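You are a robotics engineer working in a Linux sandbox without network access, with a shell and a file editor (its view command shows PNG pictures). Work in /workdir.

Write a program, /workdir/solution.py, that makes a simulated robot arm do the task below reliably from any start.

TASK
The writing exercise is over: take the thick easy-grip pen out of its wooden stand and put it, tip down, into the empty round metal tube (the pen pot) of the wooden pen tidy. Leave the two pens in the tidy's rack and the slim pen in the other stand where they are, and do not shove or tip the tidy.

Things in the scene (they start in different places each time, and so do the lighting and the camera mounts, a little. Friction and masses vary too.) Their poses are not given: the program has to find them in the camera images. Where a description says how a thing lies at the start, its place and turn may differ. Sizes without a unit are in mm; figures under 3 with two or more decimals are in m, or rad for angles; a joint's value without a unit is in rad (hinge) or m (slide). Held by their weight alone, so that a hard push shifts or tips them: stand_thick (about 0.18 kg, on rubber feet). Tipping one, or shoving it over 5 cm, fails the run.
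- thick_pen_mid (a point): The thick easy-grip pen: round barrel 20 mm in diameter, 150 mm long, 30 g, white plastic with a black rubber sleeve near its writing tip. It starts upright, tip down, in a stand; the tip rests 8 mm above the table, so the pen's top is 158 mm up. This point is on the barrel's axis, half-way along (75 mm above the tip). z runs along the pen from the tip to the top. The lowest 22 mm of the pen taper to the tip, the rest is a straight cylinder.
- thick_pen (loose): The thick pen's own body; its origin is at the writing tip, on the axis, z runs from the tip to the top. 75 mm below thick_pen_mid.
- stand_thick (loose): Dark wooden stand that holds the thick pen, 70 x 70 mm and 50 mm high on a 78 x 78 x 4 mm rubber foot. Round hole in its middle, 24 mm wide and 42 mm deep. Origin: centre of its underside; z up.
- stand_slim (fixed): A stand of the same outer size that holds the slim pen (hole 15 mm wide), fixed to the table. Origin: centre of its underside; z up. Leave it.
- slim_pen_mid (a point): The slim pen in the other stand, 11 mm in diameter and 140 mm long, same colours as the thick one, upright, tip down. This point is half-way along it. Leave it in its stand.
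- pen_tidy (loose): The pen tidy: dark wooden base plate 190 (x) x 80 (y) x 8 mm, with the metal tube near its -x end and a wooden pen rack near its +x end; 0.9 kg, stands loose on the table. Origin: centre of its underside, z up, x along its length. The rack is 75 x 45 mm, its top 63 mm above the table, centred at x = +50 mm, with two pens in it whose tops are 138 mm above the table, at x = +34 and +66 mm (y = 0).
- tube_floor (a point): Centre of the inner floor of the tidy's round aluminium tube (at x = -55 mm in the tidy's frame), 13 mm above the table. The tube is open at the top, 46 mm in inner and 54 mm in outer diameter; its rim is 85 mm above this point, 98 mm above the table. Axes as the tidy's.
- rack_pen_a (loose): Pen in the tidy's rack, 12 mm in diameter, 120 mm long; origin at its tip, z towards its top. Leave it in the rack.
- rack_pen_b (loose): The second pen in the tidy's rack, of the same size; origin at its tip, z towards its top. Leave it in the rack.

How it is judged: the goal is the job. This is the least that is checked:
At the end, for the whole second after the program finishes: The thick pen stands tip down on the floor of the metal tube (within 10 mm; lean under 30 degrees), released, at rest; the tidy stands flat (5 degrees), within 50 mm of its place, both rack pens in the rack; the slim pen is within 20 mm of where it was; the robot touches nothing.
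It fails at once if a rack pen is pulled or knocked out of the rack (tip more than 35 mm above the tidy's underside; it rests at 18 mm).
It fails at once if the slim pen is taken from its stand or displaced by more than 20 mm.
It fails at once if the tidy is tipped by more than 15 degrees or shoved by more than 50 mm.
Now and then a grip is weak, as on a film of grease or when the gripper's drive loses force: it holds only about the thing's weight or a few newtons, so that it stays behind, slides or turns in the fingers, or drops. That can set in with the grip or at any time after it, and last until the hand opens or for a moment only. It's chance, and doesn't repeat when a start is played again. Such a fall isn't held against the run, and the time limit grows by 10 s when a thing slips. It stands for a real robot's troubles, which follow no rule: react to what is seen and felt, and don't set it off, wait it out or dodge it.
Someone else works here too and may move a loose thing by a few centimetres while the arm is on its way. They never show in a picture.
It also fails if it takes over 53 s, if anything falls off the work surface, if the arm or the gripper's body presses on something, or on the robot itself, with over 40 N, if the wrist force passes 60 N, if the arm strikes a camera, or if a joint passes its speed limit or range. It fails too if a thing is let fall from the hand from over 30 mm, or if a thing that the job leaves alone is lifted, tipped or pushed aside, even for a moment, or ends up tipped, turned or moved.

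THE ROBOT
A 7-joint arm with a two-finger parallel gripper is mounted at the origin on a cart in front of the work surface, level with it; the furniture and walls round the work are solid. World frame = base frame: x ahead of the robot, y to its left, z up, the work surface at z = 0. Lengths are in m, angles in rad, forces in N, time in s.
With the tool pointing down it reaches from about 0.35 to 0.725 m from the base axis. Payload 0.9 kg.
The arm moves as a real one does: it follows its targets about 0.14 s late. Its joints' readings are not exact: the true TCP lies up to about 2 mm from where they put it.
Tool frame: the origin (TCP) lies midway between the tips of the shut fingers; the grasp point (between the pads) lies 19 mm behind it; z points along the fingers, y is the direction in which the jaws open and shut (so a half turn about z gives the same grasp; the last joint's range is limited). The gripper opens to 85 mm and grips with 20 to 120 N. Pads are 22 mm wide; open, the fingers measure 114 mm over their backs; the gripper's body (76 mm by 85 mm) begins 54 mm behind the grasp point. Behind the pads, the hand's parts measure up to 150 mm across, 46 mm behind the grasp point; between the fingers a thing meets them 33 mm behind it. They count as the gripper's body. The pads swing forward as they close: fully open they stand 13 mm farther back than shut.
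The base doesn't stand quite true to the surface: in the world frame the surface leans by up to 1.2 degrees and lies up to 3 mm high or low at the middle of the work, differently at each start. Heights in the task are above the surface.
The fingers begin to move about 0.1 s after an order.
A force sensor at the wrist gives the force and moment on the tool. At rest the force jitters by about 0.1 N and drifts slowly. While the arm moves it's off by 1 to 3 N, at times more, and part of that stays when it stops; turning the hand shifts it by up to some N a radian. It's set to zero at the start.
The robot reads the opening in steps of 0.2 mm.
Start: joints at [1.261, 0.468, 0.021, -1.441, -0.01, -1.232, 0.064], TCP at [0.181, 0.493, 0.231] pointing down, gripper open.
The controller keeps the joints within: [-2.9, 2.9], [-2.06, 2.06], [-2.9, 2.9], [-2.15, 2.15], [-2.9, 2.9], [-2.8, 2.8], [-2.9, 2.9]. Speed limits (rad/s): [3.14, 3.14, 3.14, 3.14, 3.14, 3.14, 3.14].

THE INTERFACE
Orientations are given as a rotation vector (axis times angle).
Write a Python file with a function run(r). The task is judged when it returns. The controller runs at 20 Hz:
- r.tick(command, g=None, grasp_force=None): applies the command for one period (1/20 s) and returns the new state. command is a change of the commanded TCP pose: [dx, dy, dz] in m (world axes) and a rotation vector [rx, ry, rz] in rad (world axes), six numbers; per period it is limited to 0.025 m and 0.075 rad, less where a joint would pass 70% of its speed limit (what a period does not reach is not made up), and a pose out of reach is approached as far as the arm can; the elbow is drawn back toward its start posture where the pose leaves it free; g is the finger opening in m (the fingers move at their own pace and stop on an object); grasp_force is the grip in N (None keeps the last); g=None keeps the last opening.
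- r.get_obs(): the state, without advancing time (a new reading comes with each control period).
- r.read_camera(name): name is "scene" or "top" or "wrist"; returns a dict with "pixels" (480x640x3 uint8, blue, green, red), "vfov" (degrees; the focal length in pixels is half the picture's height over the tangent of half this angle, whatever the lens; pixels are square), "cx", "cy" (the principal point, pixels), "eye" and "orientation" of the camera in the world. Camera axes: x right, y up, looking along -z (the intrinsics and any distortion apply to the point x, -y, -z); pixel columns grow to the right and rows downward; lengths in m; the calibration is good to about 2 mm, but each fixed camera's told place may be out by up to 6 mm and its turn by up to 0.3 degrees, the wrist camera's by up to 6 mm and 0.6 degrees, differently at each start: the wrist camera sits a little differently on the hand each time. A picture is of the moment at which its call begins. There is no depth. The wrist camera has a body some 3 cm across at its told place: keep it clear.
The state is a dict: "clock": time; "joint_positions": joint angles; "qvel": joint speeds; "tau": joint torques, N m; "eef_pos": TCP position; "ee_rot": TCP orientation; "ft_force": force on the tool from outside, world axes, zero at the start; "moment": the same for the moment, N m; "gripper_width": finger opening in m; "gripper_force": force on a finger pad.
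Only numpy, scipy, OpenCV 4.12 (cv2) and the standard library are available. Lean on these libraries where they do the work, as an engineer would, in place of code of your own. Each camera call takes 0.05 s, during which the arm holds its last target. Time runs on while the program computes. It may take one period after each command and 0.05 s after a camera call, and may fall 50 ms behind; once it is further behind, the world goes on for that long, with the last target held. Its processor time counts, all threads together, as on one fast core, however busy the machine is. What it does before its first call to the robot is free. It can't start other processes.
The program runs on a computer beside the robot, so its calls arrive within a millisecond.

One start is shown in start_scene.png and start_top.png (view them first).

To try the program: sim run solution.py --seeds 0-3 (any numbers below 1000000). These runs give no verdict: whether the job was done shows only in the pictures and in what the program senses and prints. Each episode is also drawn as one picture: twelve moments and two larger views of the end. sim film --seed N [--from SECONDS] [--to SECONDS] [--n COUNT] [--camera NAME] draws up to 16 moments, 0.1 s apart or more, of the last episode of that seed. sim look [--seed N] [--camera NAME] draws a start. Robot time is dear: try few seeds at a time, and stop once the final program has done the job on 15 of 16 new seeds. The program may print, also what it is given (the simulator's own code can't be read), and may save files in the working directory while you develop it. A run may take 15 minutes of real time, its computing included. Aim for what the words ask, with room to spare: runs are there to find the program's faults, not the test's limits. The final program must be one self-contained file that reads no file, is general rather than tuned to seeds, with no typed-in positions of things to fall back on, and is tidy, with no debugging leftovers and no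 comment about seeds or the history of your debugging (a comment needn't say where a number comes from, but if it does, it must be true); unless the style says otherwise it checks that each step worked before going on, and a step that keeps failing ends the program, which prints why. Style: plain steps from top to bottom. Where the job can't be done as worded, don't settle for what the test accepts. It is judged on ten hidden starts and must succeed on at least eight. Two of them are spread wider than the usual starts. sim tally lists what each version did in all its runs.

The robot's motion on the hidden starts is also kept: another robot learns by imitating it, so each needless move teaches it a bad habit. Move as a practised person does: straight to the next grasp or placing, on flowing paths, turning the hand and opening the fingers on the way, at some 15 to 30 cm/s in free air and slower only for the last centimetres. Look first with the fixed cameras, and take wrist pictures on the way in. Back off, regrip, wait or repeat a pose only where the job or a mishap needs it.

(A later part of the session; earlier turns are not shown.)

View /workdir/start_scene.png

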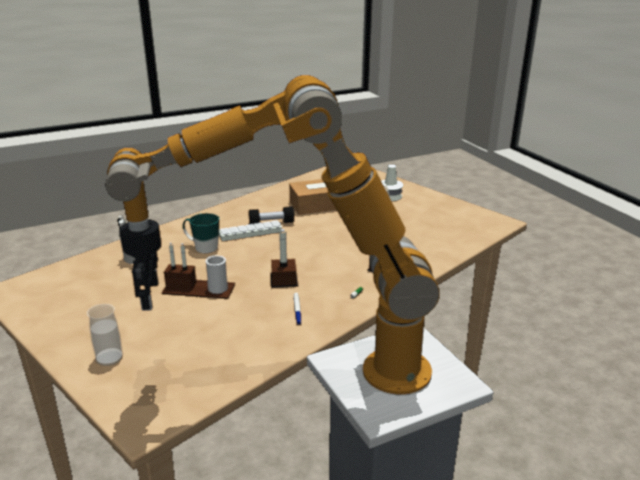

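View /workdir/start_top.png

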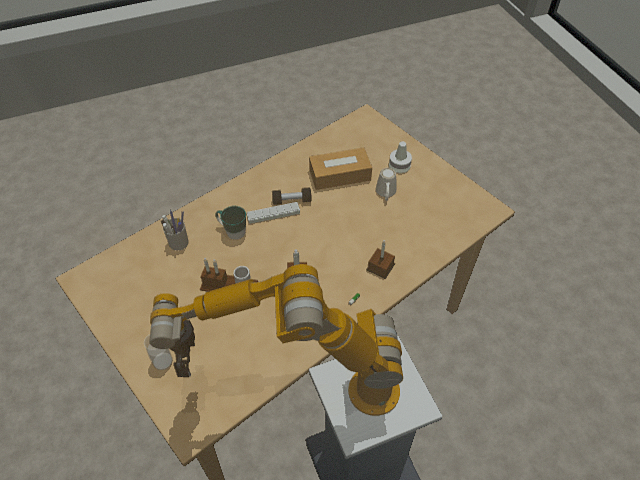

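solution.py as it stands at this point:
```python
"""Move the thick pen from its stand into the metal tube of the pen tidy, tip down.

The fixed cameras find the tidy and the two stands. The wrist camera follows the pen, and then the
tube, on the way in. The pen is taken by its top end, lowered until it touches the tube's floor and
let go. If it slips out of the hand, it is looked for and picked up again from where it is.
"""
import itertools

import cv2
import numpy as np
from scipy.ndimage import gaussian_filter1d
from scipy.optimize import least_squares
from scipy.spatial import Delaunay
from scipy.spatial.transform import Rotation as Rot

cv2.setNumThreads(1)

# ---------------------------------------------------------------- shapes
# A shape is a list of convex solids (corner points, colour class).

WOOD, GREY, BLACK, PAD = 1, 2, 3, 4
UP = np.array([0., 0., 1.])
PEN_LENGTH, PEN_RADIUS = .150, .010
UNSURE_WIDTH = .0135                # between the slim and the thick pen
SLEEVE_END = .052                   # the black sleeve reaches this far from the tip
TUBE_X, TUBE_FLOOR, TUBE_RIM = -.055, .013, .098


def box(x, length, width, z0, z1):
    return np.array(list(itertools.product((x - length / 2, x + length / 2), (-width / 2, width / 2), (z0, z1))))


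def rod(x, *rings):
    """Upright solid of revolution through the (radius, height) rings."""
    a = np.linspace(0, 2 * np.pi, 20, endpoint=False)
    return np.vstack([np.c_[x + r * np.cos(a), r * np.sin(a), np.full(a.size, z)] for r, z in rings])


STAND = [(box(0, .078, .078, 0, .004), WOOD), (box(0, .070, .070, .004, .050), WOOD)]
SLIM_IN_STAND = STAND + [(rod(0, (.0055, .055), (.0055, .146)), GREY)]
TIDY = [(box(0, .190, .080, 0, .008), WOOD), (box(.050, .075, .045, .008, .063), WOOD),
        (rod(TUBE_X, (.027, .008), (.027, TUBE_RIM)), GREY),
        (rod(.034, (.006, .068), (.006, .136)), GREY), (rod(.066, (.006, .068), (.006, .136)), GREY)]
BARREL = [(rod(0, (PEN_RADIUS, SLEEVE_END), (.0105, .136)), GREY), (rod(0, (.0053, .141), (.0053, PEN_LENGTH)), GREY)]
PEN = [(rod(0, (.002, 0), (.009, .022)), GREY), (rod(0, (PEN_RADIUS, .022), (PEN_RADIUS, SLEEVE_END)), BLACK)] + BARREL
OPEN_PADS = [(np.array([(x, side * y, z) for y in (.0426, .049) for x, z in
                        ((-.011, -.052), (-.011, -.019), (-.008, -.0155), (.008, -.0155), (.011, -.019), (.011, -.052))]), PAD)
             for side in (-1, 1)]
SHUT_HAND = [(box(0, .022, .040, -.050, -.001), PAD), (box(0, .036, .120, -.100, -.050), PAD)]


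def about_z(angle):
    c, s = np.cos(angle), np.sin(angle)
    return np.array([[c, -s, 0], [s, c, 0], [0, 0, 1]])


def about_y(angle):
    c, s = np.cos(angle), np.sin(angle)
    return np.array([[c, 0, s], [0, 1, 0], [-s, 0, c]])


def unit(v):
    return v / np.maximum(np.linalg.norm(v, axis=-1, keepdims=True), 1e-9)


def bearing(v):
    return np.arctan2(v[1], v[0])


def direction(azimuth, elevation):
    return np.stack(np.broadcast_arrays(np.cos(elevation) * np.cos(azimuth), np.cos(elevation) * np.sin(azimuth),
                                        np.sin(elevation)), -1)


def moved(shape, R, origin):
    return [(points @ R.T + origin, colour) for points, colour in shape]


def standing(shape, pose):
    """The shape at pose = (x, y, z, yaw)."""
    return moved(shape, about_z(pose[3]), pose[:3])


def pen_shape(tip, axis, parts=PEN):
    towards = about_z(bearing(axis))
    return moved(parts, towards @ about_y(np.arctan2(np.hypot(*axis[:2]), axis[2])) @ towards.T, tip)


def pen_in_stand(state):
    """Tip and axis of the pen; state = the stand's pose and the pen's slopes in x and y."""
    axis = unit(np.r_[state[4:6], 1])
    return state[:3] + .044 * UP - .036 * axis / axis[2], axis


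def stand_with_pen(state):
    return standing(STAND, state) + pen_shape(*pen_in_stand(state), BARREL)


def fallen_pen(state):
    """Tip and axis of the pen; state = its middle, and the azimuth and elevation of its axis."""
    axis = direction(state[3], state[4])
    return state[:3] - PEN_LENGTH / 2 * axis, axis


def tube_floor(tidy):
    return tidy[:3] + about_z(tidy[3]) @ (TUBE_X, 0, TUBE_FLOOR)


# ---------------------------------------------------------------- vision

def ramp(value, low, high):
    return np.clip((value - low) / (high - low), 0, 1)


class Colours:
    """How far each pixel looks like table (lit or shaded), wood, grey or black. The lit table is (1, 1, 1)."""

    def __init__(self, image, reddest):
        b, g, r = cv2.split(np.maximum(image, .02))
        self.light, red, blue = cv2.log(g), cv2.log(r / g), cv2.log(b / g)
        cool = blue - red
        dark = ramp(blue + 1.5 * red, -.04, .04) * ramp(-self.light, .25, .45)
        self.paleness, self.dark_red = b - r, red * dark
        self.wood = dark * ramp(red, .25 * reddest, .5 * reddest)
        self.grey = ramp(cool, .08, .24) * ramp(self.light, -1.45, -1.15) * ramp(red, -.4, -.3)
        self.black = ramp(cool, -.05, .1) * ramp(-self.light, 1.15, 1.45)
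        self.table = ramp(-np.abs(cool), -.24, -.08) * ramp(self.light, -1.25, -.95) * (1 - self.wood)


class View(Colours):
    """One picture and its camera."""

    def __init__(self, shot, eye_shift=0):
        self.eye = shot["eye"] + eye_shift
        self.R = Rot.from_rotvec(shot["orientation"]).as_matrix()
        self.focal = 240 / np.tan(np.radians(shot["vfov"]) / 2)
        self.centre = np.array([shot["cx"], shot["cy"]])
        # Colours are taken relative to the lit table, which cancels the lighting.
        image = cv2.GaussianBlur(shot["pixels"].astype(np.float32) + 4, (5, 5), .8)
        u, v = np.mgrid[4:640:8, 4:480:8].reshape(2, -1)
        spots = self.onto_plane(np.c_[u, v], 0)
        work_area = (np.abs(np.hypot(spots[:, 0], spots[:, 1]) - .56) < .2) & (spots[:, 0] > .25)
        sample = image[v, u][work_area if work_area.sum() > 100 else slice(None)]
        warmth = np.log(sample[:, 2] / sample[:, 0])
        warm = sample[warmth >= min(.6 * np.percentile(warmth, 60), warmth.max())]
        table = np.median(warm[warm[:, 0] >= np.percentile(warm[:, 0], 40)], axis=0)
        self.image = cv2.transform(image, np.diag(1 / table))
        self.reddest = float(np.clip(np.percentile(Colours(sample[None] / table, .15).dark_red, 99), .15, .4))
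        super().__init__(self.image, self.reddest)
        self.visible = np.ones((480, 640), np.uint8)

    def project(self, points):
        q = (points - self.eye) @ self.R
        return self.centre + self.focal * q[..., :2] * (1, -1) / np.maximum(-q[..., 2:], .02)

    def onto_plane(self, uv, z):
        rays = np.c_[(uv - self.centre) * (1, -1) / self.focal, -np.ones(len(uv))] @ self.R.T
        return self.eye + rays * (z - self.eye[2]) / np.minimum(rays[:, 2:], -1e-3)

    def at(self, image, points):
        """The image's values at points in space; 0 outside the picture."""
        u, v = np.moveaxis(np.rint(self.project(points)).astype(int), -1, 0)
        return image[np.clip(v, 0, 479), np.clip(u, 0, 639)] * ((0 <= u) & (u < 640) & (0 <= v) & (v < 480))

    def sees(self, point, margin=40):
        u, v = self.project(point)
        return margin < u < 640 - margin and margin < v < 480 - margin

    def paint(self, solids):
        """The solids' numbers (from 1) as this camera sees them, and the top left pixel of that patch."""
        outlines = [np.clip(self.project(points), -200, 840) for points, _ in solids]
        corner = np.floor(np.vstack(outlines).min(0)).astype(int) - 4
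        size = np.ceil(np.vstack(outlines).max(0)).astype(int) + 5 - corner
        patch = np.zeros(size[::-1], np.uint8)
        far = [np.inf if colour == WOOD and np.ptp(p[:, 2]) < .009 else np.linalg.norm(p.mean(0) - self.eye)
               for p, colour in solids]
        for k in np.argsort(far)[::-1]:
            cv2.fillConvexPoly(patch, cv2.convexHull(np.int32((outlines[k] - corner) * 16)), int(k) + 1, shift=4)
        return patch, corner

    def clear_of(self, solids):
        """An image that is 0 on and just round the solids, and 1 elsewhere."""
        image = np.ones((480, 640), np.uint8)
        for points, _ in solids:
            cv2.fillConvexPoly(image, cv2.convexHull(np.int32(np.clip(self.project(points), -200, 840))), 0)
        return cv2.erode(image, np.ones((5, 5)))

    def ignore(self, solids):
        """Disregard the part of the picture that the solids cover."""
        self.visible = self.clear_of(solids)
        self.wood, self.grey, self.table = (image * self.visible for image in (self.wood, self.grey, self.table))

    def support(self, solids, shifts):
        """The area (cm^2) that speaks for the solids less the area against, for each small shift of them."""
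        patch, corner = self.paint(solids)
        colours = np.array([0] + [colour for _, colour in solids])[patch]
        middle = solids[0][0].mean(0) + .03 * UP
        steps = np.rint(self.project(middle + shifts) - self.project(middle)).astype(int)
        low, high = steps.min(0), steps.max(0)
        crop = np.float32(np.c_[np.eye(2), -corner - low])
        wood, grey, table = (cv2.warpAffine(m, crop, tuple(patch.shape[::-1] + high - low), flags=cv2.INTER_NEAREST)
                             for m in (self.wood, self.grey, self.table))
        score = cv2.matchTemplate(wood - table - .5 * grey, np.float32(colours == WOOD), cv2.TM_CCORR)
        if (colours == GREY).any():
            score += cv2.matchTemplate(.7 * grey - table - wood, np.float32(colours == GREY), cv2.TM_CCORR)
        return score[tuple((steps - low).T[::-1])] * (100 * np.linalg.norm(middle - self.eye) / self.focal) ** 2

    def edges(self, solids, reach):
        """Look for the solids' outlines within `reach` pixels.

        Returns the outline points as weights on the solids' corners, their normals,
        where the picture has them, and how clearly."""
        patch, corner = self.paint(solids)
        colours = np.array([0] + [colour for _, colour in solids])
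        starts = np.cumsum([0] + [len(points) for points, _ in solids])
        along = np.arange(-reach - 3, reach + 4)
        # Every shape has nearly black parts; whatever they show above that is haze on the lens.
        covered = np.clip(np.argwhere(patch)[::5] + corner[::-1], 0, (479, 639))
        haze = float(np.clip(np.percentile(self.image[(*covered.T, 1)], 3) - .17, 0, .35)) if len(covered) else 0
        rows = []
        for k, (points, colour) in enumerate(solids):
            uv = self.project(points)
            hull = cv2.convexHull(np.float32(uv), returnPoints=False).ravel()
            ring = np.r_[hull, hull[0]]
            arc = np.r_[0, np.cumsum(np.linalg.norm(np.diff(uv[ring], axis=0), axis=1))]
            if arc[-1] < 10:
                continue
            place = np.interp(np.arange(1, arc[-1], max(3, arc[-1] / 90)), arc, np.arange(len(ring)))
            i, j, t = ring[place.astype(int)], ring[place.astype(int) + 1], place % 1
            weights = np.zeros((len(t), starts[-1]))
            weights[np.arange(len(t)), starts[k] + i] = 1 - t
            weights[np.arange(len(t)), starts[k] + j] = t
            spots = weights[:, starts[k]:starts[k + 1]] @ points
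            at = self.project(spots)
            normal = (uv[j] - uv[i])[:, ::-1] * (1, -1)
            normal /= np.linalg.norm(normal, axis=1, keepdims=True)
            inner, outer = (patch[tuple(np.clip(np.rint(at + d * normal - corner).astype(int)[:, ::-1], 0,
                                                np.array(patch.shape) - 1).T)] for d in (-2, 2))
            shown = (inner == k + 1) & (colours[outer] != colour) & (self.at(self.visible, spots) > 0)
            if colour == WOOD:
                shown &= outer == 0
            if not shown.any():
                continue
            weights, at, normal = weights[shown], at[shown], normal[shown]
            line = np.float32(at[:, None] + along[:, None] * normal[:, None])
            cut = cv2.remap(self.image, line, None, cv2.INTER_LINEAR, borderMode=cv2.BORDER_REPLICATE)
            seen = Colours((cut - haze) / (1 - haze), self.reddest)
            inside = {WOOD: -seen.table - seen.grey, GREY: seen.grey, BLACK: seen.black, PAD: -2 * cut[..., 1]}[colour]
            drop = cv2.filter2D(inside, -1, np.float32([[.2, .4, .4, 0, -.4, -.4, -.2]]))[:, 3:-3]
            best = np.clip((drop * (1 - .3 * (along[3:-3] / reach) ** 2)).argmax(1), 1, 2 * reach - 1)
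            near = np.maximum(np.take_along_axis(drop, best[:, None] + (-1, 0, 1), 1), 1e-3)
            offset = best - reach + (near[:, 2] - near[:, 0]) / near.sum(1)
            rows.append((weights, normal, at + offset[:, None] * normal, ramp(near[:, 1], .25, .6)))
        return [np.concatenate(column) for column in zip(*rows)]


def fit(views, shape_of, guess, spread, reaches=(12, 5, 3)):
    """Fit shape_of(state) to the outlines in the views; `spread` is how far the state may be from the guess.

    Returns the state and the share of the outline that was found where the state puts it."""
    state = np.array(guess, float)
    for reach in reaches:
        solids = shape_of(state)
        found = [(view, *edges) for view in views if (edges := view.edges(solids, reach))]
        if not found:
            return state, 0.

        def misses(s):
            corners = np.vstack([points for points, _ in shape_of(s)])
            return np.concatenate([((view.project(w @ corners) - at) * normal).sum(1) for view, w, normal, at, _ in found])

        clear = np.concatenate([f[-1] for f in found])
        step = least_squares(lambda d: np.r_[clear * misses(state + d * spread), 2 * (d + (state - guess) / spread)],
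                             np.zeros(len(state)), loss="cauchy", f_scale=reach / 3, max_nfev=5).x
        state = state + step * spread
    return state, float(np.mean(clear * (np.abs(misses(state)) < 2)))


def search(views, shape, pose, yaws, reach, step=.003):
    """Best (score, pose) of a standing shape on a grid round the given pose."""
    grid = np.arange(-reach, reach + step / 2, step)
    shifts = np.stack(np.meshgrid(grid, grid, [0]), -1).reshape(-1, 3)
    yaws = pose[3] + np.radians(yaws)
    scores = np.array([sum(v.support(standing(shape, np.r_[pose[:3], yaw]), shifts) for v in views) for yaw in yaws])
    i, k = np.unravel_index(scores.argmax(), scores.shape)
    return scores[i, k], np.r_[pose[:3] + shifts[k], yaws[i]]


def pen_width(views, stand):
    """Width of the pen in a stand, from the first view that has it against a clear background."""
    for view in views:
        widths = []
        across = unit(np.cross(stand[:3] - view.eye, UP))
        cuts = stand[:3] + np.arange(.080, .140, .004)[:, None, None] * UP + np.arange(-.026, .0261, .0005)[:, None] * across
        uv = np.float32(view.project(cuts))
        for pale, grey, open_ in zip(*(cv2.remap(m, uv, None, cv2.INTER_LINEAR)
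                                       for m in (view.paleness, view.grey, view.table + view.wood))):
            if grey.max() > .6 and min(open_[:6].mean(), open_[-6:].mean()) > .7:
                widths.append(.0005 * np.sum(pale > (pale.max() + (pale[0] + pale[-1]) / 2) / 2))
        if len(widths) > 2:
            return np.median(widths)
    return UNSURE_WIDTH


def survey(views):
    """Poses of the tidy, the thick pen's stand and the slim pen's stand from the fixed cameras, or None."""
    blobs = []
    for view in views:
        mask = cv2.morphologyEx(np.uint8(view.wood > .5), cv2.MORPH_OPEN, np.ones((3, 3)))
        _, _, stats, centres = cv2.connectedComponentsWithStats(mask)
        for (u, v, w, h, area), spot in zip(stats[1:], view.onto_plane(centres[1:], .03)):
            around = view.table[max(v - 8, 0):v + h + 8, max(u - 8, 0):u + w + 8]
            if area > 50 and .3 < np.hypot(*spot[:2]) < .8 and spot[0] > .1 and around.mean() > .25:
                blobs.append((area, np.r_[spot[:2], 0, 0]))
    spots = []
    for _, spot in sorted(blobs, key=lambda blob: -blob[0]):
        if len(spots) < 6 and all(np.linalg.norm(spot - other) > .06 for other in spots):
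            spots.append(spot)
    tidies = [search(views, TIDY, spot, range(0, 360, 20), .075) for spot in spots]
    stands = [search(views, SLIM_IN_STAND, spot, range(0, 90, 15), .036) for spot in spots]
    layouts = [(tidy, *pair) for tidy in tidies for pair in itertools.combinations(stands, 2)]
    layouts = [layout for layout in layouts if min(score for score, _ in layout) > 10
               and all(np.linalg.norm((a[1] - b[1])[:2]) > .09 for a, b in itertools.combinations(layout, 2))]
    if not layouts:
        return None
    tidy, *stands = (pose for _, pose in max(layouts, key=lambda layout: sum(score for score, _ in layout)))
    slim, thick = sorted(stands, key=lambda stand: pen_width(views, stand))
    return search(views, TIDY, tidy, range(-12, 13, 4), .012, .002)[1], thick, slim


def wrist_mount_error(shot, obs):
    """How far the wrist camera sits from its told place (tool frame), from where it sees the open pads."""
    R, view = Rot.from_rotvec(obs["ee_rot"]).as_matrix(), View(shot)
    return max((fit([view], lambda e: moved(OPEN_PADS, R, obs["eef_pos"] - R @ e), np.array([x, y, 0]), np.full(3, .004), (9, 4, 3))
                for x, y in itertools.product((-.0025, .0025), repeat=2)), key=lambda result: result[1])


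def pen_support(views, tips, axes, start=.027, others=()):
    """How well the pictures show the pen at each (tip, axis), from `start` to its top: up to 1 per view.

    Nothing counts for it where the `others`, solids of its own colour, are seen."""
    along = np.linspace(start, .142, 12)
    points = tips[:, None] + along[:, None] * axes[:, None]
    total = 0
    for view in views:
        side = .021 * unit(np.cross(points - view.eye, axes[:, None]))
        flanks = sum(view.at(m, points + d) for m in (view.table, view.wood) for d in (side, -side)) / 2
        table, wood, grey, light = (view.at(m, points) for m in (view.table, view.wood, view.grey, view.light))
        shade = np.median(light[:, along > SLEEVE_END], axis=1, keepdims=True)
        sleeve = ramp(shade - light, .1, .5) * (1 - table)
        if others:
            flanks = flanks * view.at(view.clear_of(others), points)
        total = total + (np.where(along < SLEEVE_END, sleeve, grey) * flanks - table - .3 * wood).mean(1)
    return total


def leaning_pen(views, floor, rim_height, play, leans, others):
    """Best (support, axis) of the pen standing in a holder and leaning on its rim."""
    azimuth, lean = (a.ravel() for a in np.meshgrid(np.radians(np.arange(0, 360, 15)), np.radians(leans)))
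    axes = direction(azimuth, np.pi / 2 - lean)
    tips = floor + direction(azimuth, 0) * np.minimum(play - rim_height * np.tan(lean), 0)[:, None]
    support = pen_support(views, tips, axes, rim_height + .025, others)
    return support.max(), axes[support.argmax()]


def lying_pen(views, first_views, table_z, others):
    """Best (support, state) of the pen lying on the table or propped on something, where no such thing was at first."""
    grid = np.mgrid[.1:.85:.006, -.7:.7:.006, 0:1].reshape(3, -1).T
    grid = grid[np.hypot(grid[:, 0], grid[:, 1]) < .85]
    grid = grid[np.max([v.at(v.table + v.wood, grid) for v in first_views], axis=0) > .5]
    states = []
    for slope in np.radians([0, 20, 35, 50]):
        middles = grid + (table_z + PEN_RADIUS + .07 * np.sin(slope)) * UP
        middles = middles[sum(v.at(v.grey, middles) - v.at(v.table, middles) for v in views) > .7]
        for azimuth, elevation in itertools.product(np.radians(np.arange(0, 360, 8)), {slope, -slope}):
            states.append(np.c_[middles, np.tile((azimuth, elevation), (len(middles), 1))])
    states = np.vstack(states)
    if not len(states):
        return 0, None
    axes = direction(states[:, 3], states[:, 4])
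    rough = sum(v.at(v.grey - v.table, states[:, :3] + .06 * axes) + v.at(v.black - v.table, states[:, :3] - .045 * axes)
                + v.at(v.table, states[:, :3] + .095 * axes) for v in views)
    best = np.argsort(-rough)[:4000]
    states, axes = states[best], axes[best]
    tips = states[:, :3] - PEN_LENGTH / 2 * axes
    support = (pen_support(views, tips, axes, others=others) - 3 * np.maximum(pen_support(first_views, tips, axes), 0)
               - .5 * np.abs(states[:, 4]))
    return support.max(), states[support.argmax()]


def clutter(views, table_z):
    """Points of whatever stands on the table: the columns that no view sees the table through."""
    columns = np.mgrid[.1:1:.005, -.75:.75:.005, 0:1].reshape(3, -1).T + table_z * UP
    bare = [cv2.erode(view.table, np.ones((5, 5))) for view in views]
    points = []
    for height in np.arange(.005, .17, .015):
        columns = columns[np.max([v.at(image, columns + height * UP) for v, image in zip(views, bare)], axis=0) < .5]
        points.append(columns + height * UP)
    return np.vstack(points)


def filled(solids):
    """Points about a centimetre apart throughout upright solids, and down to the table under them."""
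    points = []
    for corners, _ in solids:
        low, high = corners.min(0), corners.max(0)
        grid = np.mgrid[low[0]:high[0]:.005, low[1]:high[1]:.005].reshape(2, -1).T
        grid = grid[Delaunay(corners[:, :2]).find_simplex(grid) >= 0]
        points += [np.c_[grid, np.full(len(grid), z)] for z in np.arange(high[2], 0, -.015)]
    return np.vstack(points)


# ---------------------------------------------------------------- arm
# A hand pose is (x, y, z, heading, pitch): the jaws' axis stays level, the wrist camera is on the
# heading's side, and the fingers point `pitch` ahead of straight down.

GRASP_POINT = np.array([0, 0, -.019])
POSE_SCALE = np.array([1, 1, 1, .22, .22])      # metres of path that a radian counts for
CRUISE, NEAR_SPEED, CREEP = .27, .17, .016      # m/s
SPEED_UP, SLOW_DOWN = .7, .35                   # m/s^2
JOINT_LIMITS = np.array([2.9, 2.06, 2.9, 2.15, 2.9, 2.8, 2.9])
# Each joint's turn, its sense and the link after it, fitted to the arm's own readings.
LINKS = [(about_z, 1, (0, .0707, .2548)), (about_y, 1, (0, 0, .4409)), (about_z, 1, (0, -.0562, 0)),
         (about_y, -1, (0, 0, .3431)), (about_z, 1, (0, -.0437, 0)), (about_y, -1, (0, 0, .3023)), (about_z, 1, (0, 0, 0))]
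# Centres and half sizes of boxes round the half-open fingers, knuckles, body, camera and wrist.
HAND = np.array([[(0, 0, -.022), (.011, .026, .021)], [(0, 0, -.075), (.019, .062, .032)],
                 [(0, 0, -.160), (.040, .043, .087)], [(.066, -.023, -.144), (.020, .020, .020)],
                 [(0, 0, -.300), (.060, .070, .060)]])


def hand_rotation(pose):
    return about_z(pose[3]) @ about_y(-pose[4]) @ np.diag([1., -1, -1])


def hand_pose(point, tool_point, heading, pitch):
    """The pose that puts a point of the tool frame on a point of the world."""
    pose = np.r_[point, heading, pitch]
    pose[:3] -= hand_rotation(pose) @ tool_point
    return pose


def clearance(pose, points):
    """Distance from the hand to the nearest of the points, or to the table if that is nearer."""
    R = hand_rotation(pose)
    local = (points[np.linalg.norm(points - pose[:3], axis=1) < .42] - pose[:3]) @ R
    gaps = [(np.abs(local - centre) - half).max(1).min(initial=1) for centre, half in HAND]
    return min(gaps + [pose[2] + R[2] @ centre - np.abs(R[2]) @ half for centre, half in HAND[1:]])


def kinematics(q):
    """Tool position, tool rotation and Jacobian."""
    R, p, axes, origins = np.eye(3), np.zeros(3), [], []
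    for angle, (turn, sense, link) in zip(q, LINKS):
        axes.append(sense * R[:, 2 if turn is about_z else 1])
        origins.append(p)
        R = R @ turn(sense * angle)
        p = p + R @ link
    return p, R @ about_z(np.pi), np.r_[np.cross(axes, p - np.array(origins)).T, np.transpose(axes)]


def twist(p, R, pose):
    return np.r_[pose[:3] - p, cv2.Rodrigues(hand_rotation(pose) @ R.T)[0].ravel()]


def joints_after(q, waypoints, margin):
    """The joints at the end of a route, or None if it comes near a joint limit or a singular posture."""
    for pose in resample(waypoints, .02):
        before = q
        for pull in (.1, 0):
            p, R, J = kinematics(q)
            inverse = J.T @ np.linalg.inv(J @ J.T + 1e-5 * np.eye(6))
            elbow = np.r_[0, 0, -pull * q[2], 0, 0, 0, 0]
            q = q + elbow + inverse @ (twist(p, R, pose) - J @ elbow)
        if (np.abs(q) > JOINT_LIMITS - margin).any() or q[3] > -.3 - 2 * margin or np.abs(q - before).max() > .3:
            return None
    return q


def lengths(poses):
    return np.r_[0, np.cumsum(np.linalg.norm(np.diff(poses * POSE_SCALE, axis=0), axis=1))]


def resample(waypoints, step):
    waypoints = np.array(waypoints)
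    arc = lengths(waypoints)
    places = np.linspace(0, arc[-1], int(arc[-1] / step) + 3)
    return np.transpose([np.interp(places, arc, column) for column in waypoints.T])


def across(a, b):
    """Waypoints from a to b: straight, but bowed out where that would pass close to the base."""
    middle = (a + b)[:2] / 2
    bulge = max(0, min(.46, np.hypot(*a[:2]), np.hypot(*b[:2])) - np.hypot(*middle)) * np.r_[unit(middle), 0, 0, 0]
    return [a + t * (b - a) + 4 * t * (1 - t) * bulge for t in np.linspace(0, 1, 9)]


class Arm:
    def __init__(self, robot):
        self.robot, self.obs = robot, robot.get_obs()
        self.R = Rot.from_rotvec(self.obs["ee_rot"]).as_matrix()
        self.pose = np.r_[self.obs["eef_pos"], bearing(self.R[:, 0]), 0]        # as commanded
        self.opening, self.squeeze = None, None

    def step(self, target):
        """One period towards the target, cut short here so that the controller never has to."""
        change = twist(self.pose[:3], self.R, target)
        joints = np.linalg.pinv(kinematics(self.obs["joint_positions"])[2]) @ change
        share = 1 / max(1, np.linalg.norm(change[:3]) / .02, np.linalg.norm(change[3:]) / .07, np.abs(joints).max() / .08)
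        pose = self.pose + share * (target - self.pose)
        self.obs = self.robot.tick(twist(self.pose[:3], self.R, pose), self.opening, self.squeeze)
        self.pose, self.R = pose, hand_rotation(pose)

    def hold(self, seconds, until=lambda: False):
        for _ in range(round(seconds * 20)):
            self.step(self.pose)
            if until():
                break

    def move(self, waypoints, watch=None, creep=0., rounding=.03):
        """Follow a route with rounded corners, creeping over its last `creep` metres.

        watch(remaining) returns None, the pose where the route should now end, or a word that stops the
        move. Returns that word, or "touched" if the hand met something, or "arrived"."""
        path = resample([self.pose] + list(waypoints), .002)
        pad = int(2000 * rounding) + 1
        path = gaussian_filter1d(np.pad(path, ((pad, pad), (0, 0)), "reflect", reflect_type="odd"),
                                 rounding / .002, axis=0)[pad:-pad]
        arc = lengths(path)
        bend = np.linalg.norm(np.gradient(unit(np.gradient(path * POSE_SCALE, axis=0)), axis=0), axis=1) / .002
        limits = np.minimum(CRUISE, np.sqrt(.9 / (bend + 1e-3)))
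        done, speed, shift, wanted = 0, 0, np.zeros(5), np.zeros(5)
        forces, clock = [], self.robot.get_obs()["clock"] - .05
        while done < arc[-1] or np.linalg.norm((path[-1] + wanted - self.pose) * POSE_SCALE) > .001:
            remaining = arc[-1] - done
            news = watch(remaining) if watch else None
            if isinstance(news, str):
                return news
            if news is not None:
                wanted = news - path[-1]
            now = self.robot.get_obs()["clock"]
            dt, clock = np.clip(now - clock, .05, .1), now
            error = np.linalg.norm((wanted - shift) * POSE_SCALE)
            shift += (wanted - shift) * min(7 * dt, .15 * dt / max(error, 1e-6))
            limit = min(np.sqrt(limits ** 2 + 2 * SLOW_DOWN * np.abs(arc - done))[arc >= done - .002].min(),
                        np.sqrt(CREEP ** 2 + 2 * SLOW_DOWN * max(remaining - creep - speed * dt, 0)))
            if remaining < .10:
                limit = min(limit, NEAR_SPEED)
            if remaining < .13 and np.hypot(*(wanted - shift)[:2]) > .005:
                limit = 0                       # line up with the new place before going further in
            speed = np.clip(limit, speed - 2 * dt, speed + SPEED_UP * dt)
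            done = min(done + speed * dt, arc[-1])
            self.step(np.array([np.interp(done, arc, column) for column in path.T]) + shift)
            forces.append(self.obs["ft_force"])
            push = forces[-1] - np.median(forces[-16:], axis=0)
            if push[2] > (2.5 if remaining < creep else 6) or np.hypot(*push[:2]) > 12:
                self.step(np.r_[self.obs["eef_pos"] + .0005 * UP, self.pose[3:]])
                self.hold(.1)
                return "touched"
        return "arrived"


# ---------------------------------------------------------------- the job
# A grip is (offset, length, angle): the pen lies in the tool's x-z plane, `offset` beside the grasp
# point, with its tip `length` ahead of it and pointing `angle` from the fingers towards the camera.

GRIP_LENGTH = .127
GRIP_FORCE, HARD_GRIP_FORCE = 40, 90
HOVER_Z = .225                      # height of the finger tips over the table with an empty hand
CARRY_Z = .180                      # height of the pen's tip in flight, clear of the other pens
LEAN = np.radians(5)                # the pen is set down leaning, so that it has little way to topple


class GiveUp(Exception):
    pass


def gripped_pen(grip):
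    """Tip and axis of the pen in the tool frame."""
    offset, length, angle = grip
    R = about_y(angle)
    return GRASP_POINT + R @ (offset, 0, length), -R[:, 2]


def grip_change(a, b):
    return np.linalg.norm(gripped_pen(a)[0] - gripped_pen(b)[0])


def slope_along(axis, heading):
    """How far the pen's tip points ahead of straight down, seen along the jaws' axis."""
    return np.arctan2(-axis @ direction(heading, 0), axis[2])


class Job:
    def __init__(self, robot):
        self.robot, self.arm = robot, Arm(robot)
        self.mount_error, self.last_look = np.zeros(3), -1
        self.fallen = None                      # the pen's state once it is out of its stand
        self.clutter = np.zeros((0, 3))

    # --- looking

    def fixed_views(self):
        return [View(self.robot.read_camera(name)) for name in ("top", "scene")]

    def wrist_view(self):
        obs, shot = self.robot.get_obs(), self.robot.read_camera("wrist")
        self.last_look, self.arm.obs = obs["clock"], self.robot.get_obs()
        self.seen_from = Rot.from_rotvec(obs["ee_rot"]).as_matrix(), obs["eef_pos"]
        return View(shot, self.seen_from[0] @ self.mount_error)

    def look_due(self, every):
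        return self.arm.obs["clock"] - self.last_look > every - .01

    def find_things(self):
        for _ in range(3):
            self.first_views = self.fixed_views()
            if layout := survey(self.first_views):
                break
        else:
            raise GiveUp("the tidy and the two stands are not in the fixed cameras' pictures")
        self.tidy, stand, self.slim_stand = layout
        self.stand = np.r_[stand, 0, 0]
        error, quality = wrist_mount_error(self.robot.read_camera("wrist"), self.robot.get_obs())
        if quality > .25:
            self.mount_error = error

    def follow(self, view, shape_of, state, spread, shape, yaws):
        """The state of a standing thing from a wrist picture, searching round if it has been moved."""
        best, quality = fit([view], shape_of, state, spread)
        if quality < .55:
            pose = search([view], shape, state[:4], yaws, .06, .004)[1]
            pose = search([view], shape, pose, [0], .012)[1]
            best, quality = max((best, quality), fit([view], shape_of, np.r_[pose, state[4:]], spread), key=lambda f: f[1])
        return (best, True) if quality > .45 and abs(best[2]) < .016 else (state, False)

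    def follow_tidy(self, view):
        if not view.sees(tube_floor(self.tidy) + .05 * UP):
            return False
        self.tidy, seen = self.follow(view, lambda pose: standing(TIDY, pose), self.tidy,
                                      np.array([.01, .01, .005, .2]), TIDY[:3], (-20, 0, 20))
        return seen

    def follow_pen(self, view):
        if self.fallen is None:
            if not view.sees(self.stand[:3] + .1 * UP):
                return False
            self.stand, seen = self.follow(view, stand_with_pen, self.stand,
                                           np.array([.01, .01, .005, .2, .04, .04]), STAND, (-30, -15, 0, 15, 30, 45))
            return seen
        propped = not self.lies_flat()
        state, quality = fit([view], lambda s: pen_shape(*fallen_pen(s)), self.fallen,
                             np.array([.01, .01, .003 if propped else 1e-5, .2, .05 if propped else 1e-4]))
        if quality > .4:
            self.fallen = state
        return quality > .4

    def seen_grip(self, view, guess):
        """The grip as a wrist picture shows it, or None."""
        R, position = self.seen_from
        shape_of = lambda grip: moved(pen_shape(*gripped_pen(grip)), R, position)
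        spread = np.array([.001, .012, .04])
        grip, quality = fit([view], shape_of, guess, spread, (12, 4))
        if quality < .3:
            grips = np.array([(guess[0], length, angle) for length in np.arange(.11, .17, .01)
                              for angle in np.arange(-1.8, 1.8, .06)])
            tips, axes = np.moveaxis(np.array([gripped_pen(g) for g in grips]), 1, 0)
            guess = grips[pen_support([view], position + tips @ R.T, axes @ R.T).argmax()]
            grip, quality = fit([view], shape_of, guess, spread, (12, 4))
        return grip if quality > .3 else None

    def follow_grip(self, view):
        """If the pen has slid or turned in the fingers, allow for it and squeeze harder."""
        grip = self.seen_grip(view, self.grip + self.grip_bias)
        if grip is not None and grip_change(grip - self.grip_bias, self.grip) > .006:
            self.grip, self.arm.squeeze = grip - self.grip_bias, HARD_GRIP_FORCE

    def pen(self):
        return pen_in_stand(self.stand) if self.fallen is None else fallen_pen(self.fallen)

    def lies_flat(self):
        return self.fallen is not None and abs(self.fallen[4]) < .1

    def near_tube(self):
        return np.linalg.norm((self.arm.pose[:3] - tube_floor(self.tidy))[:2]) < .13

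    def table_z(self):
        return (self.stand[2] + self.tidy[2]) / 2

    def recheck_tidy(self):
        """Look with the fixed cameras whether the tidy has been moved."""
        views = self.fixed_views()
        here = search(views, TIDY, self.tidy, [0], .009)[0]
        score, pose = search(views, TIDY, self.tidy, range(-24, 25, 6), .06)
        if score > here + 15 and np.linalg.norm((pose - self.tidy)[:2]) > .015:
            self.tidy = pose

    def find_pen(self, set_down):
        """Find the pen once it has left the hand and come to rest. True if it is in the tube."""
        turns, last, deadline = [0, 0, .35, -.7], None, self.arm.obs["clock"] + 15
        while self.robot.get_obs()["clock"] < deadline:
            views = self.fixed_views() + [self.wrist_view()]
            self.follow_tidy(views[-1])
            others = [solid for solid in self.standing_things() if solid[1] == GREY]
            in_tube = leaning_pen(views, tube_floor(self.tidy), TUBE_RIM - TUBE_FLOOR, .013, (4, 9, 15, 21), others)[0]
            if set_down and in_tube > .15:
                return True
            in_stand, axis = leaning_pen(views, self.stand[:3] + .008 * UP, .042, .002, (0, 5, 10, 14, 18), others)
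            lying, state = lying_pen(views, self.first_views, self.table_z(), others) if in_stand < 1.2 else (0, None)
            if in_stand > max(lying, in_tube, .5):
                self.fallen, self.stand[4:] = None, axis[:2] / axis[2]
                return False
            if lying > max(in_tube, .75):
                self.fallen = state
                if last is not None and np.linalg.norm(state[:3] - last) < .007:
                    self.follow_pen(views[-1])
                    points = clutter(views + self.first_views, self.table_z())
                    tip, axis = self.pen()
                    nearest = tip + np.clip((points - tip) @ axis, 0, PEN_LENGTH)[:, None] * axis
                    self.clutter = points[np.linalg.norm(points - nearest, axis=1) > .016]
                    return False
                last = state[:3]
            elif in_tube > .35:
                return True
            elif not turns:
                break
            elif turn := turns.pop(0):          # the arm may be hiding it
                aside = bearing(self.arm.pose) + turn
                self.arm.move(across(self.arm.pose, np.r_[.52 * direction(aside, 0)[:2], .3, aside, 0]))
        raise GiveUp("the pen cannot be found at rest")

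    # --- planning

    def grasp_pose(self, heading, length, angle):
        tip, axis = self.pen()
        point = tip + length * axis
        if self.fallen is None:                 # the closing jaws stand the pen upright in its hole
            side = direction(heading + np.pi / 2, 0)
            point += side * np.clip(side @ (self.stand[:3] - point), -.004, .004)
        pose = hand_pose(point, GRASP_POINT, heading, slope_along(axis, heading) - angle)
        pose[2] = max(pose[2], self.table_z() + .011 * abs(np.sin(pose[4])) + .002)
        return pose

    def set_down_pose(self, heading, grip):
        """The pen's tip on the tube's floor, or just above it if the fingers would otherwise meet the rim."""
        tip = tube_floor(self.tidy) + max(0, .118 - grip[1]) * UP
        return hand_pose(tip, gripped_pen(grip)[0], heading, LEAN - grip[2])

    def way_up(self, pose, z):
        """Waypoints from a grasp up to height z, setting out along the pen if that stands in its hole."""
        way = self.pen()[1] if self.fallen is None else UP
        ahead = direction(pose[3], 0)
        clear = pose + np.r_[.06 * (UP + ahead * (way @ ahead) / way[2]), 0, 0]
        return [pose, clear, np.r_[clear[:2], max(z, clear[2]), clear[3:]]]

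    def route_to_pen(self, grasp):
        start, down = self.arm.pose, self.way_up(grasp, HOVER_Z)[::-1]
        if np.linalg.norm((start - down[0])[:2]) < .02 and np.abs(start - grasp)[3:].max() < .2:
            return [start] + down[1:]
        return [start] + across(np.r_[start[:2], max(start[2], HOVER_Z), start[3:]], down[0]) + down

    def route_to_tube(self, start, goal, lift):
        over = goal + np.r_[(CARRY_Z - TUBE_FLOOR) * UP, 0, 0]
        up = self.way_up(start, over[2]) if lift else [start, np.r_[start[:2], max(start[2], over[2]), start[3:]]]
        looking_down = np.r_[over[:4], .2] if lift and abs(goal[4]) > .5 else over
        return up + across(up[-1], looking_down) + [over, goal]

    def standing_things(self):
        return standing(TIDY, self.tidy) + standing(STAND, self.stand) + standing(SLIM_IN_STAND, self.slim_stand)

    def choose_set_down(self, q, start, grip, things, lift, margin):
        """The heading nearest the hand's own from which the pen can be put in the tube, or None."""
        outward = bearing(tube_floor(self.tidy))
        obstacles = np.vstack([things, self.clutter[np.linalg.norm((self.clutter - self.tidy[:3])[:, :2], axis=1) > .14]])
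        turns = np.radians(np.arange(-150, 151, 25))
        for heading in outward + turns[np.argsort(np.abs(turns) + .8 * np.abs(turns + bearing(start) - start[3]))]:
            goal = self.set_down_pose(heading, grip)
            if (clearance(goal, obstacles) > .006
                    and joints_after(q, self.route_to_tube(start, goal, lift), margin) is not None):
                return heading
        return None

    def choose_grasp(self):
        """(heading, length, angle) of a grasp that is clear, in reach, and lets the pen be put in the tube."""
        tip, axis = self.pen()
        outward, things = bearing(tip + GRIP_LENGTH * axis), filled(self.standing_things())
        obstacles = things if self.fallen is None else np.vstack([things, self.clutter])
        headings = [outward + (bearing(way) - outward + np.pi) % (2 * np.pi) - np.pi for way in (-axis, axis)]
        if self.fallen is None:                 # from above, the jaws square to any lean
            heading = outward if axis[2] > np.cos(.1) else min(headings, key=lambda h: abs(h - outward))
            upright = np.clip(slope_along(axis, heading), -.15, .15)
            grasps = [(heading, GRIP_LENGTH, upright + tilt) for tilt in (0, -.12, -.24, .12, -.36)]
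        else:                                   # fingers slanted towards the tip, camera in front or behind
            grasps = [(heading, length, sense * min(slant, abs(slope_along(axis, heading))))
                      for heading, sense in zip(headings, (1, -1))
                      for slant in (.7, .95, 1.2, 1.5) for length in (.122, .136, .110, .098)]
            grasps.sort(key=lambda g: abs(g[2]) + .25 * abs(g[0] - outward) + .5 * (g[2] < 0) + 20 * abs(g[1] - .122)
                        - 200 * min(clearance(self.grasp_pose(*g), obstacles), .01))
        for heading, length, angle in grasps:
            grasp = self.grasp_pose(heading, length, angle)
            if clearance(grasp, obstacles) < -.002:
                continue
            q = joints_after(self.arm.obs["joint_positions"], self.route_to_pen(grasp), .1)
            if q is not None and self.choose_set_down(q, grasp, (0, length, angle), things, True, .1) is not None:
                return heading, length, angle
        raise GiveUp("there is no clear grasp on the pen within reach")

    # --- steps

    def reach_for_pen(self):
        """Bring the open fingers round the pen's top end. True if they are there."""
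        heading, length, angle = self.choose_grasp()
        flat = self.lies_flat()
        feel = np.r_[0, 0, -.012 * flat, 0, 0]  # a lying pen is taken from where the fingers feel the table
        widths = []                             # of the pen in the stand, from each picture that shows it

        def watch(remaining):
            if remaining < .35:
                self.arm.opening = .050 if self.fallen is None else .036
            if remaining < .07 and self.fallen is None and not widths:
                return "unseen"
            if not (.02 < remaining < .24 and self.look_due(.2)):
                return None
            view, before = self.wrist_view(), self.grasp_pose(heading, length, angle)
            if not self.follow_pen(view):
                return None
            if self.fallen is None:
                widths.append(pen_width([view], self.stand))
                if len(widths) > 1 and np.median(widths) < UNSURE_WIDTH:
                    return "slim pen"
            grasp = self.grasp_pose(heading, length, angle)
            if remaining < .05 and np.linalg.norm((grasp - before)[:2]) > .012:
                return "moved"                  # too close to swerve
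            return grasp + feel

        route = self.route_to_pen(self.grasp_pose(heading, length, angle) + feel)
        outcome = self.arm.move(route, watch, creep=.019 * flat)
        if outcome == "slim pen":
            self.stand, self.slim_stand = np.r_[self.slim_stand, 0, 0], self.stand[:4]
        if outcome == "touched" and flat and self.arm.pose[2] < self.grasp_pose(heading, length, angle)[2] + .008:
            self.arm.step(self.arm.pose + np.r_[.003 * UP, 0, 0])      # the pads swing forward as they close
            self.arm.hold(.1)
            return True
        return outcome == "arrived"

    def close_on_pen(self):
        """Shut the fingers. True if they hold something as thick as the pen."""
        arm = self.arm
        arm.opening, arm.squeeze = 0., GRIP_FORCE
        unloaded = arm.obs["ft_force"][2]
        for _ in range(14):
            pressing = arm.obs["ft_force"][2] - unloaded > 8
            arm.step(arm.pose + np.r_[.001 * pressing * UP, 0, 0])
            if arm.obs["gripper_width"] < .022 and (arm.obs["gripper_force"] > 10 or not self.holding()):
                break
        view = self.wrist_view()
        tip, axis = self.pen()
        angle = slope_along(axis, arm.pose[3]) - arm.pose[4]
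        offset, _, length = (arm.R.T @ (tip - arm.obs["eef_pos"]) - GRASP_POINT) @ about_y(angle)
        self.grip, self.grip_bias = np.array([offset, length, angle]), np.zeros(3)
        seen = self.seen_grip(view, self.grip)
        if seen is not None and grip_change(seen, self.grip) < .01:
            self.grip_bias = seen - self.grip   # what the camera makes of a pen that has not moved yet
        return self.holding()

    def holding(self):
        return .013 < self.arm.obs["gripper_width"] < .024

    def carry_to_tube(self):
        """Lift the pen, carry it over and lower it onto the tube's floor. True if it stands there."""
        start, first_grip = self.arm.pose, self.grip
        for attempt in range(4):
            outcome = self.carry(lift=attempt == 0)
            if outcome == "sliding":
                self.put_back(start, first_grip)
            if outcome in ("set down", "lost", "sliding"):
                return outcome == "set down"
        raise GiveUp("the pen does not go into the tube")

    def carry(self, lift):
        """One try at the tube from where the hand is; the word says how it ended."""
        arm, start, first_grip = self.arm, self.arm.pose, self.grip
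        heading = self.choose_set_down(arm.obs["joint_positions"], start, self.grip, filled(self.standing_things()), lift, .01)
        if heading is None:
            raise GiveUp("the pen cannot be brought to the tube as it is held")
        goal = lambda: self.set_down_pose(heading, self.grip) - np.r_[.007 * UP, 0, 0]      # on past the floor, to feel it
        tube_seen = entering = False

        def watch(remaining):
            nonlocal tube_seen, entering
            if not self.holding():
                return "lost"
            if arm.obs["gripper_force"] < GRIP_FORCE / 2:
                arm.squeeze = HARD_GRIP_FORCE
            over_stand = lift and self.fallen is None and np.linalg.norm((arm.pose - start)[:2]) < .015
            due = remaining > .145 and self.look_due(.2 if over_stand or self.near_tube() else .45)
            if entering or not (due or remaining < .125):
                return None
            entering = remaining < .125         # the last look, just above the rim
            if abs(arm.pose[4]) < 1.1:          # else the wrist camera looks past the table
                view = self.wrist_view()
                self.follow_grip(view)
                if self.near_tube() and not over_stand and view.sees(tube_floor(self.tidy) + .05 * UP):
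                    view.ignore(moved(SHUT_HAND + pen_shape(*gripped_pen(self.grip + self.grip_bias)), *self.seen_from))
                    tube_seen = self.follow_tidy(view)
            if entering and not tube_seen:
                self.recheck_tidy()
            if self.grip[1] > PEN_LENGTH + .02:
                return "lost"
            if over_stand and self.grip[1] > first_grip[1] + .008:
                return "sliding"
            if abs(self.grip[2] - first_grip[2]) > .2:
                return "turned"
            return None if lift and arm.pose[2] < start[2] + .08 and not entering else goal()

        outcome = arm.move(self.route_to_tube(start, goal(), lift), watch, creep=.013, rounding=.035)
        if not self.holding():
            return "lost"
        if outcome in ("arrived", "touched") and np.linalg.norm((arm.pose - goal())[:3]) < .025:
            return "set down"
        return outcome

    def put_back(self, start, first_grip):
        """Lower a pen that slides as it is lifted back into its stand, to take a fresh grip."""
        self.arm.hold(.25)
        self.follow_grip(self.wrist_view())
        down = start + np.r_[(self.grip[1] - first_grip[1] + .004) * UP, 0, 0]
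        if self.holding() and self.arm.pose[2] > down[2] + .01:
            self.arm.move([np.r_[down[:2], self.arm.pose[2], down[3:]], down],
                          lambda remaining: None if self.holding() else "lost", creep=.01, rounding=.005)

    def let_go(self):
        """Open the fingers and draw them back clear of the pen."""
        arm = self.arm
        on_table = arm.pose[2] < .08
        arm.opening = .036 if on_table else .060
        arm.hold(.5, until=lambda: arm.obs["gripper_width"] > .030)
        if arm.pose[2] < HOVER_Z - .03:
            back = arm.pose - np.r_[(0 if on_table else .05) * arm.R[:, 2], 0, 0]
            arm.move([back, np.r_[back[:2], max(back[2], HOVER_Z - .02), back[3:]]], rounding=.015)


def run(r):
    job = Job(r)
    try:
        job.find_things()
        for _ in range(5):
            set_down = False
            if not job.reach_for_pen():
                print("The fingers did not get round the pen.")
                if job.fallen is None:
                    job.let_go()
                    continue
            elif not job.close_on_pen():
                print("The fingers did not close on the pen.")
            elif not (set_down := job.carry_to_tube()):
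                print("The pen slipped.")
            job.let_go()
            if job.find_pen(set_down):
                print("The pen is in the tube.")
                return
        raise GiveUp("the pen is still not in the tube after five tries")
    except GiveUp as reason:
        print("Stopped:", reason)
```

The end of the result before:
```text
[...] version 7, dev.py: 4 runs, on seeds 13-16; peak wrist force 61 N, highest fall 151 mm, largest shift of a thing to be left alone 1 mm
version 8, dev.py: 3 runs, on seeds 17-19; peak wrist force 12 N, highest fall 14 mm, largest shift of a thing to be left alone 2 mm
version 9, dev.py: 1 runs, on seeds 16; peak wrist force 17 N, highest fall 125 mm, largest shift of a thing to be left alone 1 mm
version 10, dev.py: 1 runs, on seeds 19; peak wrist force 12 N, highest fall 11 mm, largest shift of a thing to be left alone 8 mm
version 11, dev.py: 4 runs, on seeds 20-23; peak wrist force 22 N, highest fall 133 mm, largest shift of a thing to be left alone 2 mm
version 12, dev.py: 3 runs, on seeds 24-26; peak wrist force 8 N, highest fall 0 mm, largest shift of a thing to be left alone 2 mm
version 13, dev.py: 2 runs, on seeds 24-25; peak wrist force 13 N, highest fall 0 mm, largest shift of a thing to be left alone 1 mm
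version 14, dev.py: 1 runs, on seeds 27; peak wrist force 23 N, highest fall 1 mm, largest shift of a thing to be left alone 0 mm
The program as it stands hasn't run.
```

```bash
cd /workdir && cp solution.py sol_bak.py && python3 - <<'E'
s=open('solution.py').read()
def rep(a,b):
    global s
    assert s.count(a)==1,(s.count(a),a)
    s=s.replace(a,b)
rep('''BARREL = [(rod(0, (PEN_RADIUS, SLEEVE_END), (.0105, .136)), GREY), (rod(0, (.0053, .141), (.0053, PEN_LENGTH)), GREY)]
PEN = [(rod(0, (.002, 0), (.009, .022)), GREY), (rod(0, (PEN_RADIUS, .022), (PEN_RADIUS, SLEEVE_END)), BLACK)] + BARREL
OPEN_PADS = [(np.array([(x, side * y, z) for y in (.0426, .049) for x, z in
                        ((-.011, -.052), (-.011, -.019), (-.008, -.0155), (.008, -.0155), (.011, -.019), (.011, -.052))]), PAD)
             for side in (-1, 1)]
''','''BARREL = [(rod(0, (PEN_RADIUS, SLEEVE_END), (.0105, .136)), GREY), (rod(0, (.0053, .141), (.0053, PEN_LENGTH)), GREY)]
PEN = [(rod(0, (.002, 0), (.009, .022)), GREY), (rod(0, (PEN_RADIUS, .022), (PEN_RADIUS, SLEEVE_END)), BLACK)] + BARREL
PAD_OUTLINE = ((-.011, -.052), (-.011, -.019), (-.008, -.0155), (.008, -.0155), (.011, -.019), (.011, -.052))
OPEN_PADS = [(np.array([(x, side * y, z) for y in (.0426, .049) for x, z in PAD_OUTLINE]), PAD) for side in (-1, 1)]
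''')
rep('''            return np.concatenate([((view.project(w @ corners) - at) * normal).sum(1) for view, w, normal, at, _ in found])
''','''            return np.concatenate([((view.project(weights @ corners) - at) * normal).sum(1)
                                   for view, weights, normal, at, _ in found])
''')
rep('''        across = unit(np.cross(stand[:3] - view.eye, UP))
        cuts = stand[:3] + np.arange(.080, .140, .004)[:, None, None] * UP + np.arange(-.026, .0261, .0005)[:, None] * across
        uv = np.float32(view.project(cuts))
''','''        cut = np.arange(-.026, .0261, .0005)[:, None] * unit(np.cross(stand[:3] - view.eye, UP))
        uv = np.float32(view.project(stand[:3] + np.arange(.080, .140, .004)[:, None, None] * UP + cut))
''')
rep('''    """How far the wrist camera sits from its told place (tool frame), from where it sees the open pads."""
    R, view = Rot.from_rotvec(obs["ee_rot"]).as_matrix(), View(shot)
    return max((fit([view], lambda e: moved(OPEN_PADS, R, obs["eef_pos"] - R @ e), np.array([x, y, 0]), np.full(3, .004), (9, 4, 3))
                for x, y in itertools.product((-.0025, .0025), repeat=2)), key=lambda result: result[1])
''','''    """How far the wrist camera sits from its told place (tool frame), from where it sees the open pads."""
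    R, view = Rot.from_rotvec(obs["ee_rot"]).as_matrix(), View(shot)
    pads = lambda error: moved(OPEN_PADS, R, obs["eef_pos"] - R @ error)
    fits = [fit([view], pads, np.array([x, y, 0]), np.full(3, .004), (9, 4, 3))
            for x, y in itertools.product((-.0025, .0025), repeat=2)]
    error, quality = max(fits, key=lambda result: result[1])
    return error if quality > .25 else np.zeros(3)
''')
rep('''    rough = sum(v.at(v.grey - v.table, states[:, :3] + .06 * axes) + v.at(v.black - v.table, states[:, :3] - .045 * axes)
                + v.at(v.table, states[:, :3] + .095 * axes) for v in views)
''','''    barrel, sleeve, beyond = (states[:, :3] + along * axes for along in (.06, -.045, .095))
    rough = sum(v.at(v.grey - v.table, barrel) + v.at(v.black - v.table, sleeve) + v.at(v.table, beyond) for v in views)
''')
rep('''        columns = columns[np.max([v.at(image, columns + height * UP) for v, image in zip(views, bare)], axis=0) < .5]
''','''        columns = columns[np.max([v.at(image, columns + height * UP) for v, image in zip(views, bare)], axis=0) < .5]
''')
rep('Points about a centimetre apart throughout','A grid of points throughout')
rep('''        self.fallen = None                      # the pen's state once it is out of its stand
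        self.clutter = np.zeros((0, 3))
''','''        self.seen_from = None                   # the tool's rotation and position at the last wrist picture
        self.first_views = self.tidy = self.stand = self.slim_stand = None
        self.fallen = None                      # the pen's state once it is out of its stand
        self.clutter = np.zeros((0, 3))
        self.grip = self.grip_bias = None
''')
rep('''        for _ in range(3):
            self.first_views = self.fixed_views()
            if layout := survey(self.first_views):
                break
        else:
            raise GiveUp("the tidy and the two stands are not in the fixed cameras' pictures")
        self.tidy, stand, self.slim_stand = layout
        self.stand = np.r_[stand, 0, 0]
        error, quality = wrist_mount_error(self.robot.read_camera("wrist"), self.robot.get_obs())
        if quality > .25:
            self.mount_error = error
''','''        self.mount_error = wrist_mount_error(self.robot.read_camera("wrist"), self.robot.get_obs())
        for turn in (0, .3, -.6):
            if turn:                            # the arm may be hiding something
                self.swing_aside(turn)
            self.first_views = self.fixed_views()
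            if layout := survey(self.first_views):
                self.tidy, stand, self.slim_stand = layout
                self.stand = np.r_[stand, 0, 0]
                return
        raise GiveUp("the tidy and the two stands are not in the fixed cameras' pictures")
''')
rep('''    def find_things(self):
''','''    def swing_aside(self, turn):
        aside = bearing(self.arm.pose) + turn
        self.arm.move(across(self.arm.pose, np.r_[.52 * direction(aside, 0)[:2], .3, aside, 0]))

    def find_things(self):
''')
rep('''                aside = bearing(self.arm.pose) + turn
                self.arm.move(across(self.arm.pose, np.r_[.52 * direction(aside, 0)[:2], .3, aside, 0]))
        raise''','''                self.swing_aside(turn)
        raise''')
rep('''            best, quality = max((best, quality), fit([view], shape_of, np.r_[pose, state[4:]], spread), key=lambda f: f[1])
''','''            second = fit([view], shape_of, np.r_[pose, state[4:]], spread)
            best, quality = max((best, quality), second, key=lambda result: result[1])
''')
rep('''        obstacles = np.vstack([things, self.clutter[np.linalg.norm((self.clutter - self.tidy[:3])[:, :2], axis=1) > .14]])
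''','''        off_tidy = np.linalg.norm((self.clutter - self.tidy[:3])[:, :2], axis=1) > .14
        obstacles = np.vstack([things, self.clutter[off_tidy]])
''')
rep('''        heading = self.choose_set_down(arm.obs["joint_positions"], start, self.grip, filled(self.standing_things()), lift, .01)
''','''        things = filled(self.standing_things())
        heading = self.choose_set_down(arm.obs["joint_positions"], start, self.grip, things, lift, .01)
''')
rep('''        goal = lambda: self.set_down_pose(heading, self.grip) - np.r_[.007 * UP, 0, 0]      # on past the floor, to feel it
''','''        goal = lambda: self.set_down_pose(heading, self.grip) - np.r_[.007 * UP, 0, 0]      # past the floor, to feel it
''')
rep('''        widths = []                             # of the pen in the stand, from each picture that shows it
''','''        widths = []                             # of the pen in the stand, from each picture that shows it
        self.last_look = -1
''')
open('solution.py','w').write(s)
E
awk 'length>120{print FILENAME":"FNR": "length}' solution.py; cat u.py | head -40
```

```text
solution.py:426: 123
solution.py:510: 122
import pickle,cv2,numpy as np
from scipy.spatial.transform import Rotation as Rot
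def load(s): return pickle.load(open(f'/workdir/data/s{s}.pkl','rb'))
def proj(c,P):
    R=Rot.from_rotvec(c['orientation']).as_matrix(); q=(np.asarray(P)-c['eye'])@R
    f=240/np.tan(np.radians(c['vfov'])/2)
    return np.stack([c['cx']+f*q[...,0]/-q[...,2],c['cy']-f*q[...,1]/-q[...,2]],-1)
def ortho(c,z,res=.002):
    X,Y=np.meshgrid(np.arange(1.0,.15,-res),np.arange(.75,-.7,-res),indexing='ij')
    uv=proj(c,np.stack([X,Y,X*0+z],-1)).astype('f4')
    return cv2.remap(c['pixels'],uv[...,0],uv[...,1],cv2.INTER_LINEAR)
def tablecol(c):
    r,a=np.meshgrid(np.linspace(.4,.7,25),np.linspace(-.8,.8,60))
    uv=proj(c,np.stack([r*np.cos(a),r*np.sin(a),r*0],-1)).reshape(-1,2).round().astype(int)
    p=c['pixels'][uv[:,1],uv[:,0]].astype(float)
    g=p.min(1); p=p[g>=np.percentile(g,40)]
    return np.median(p,0)
```

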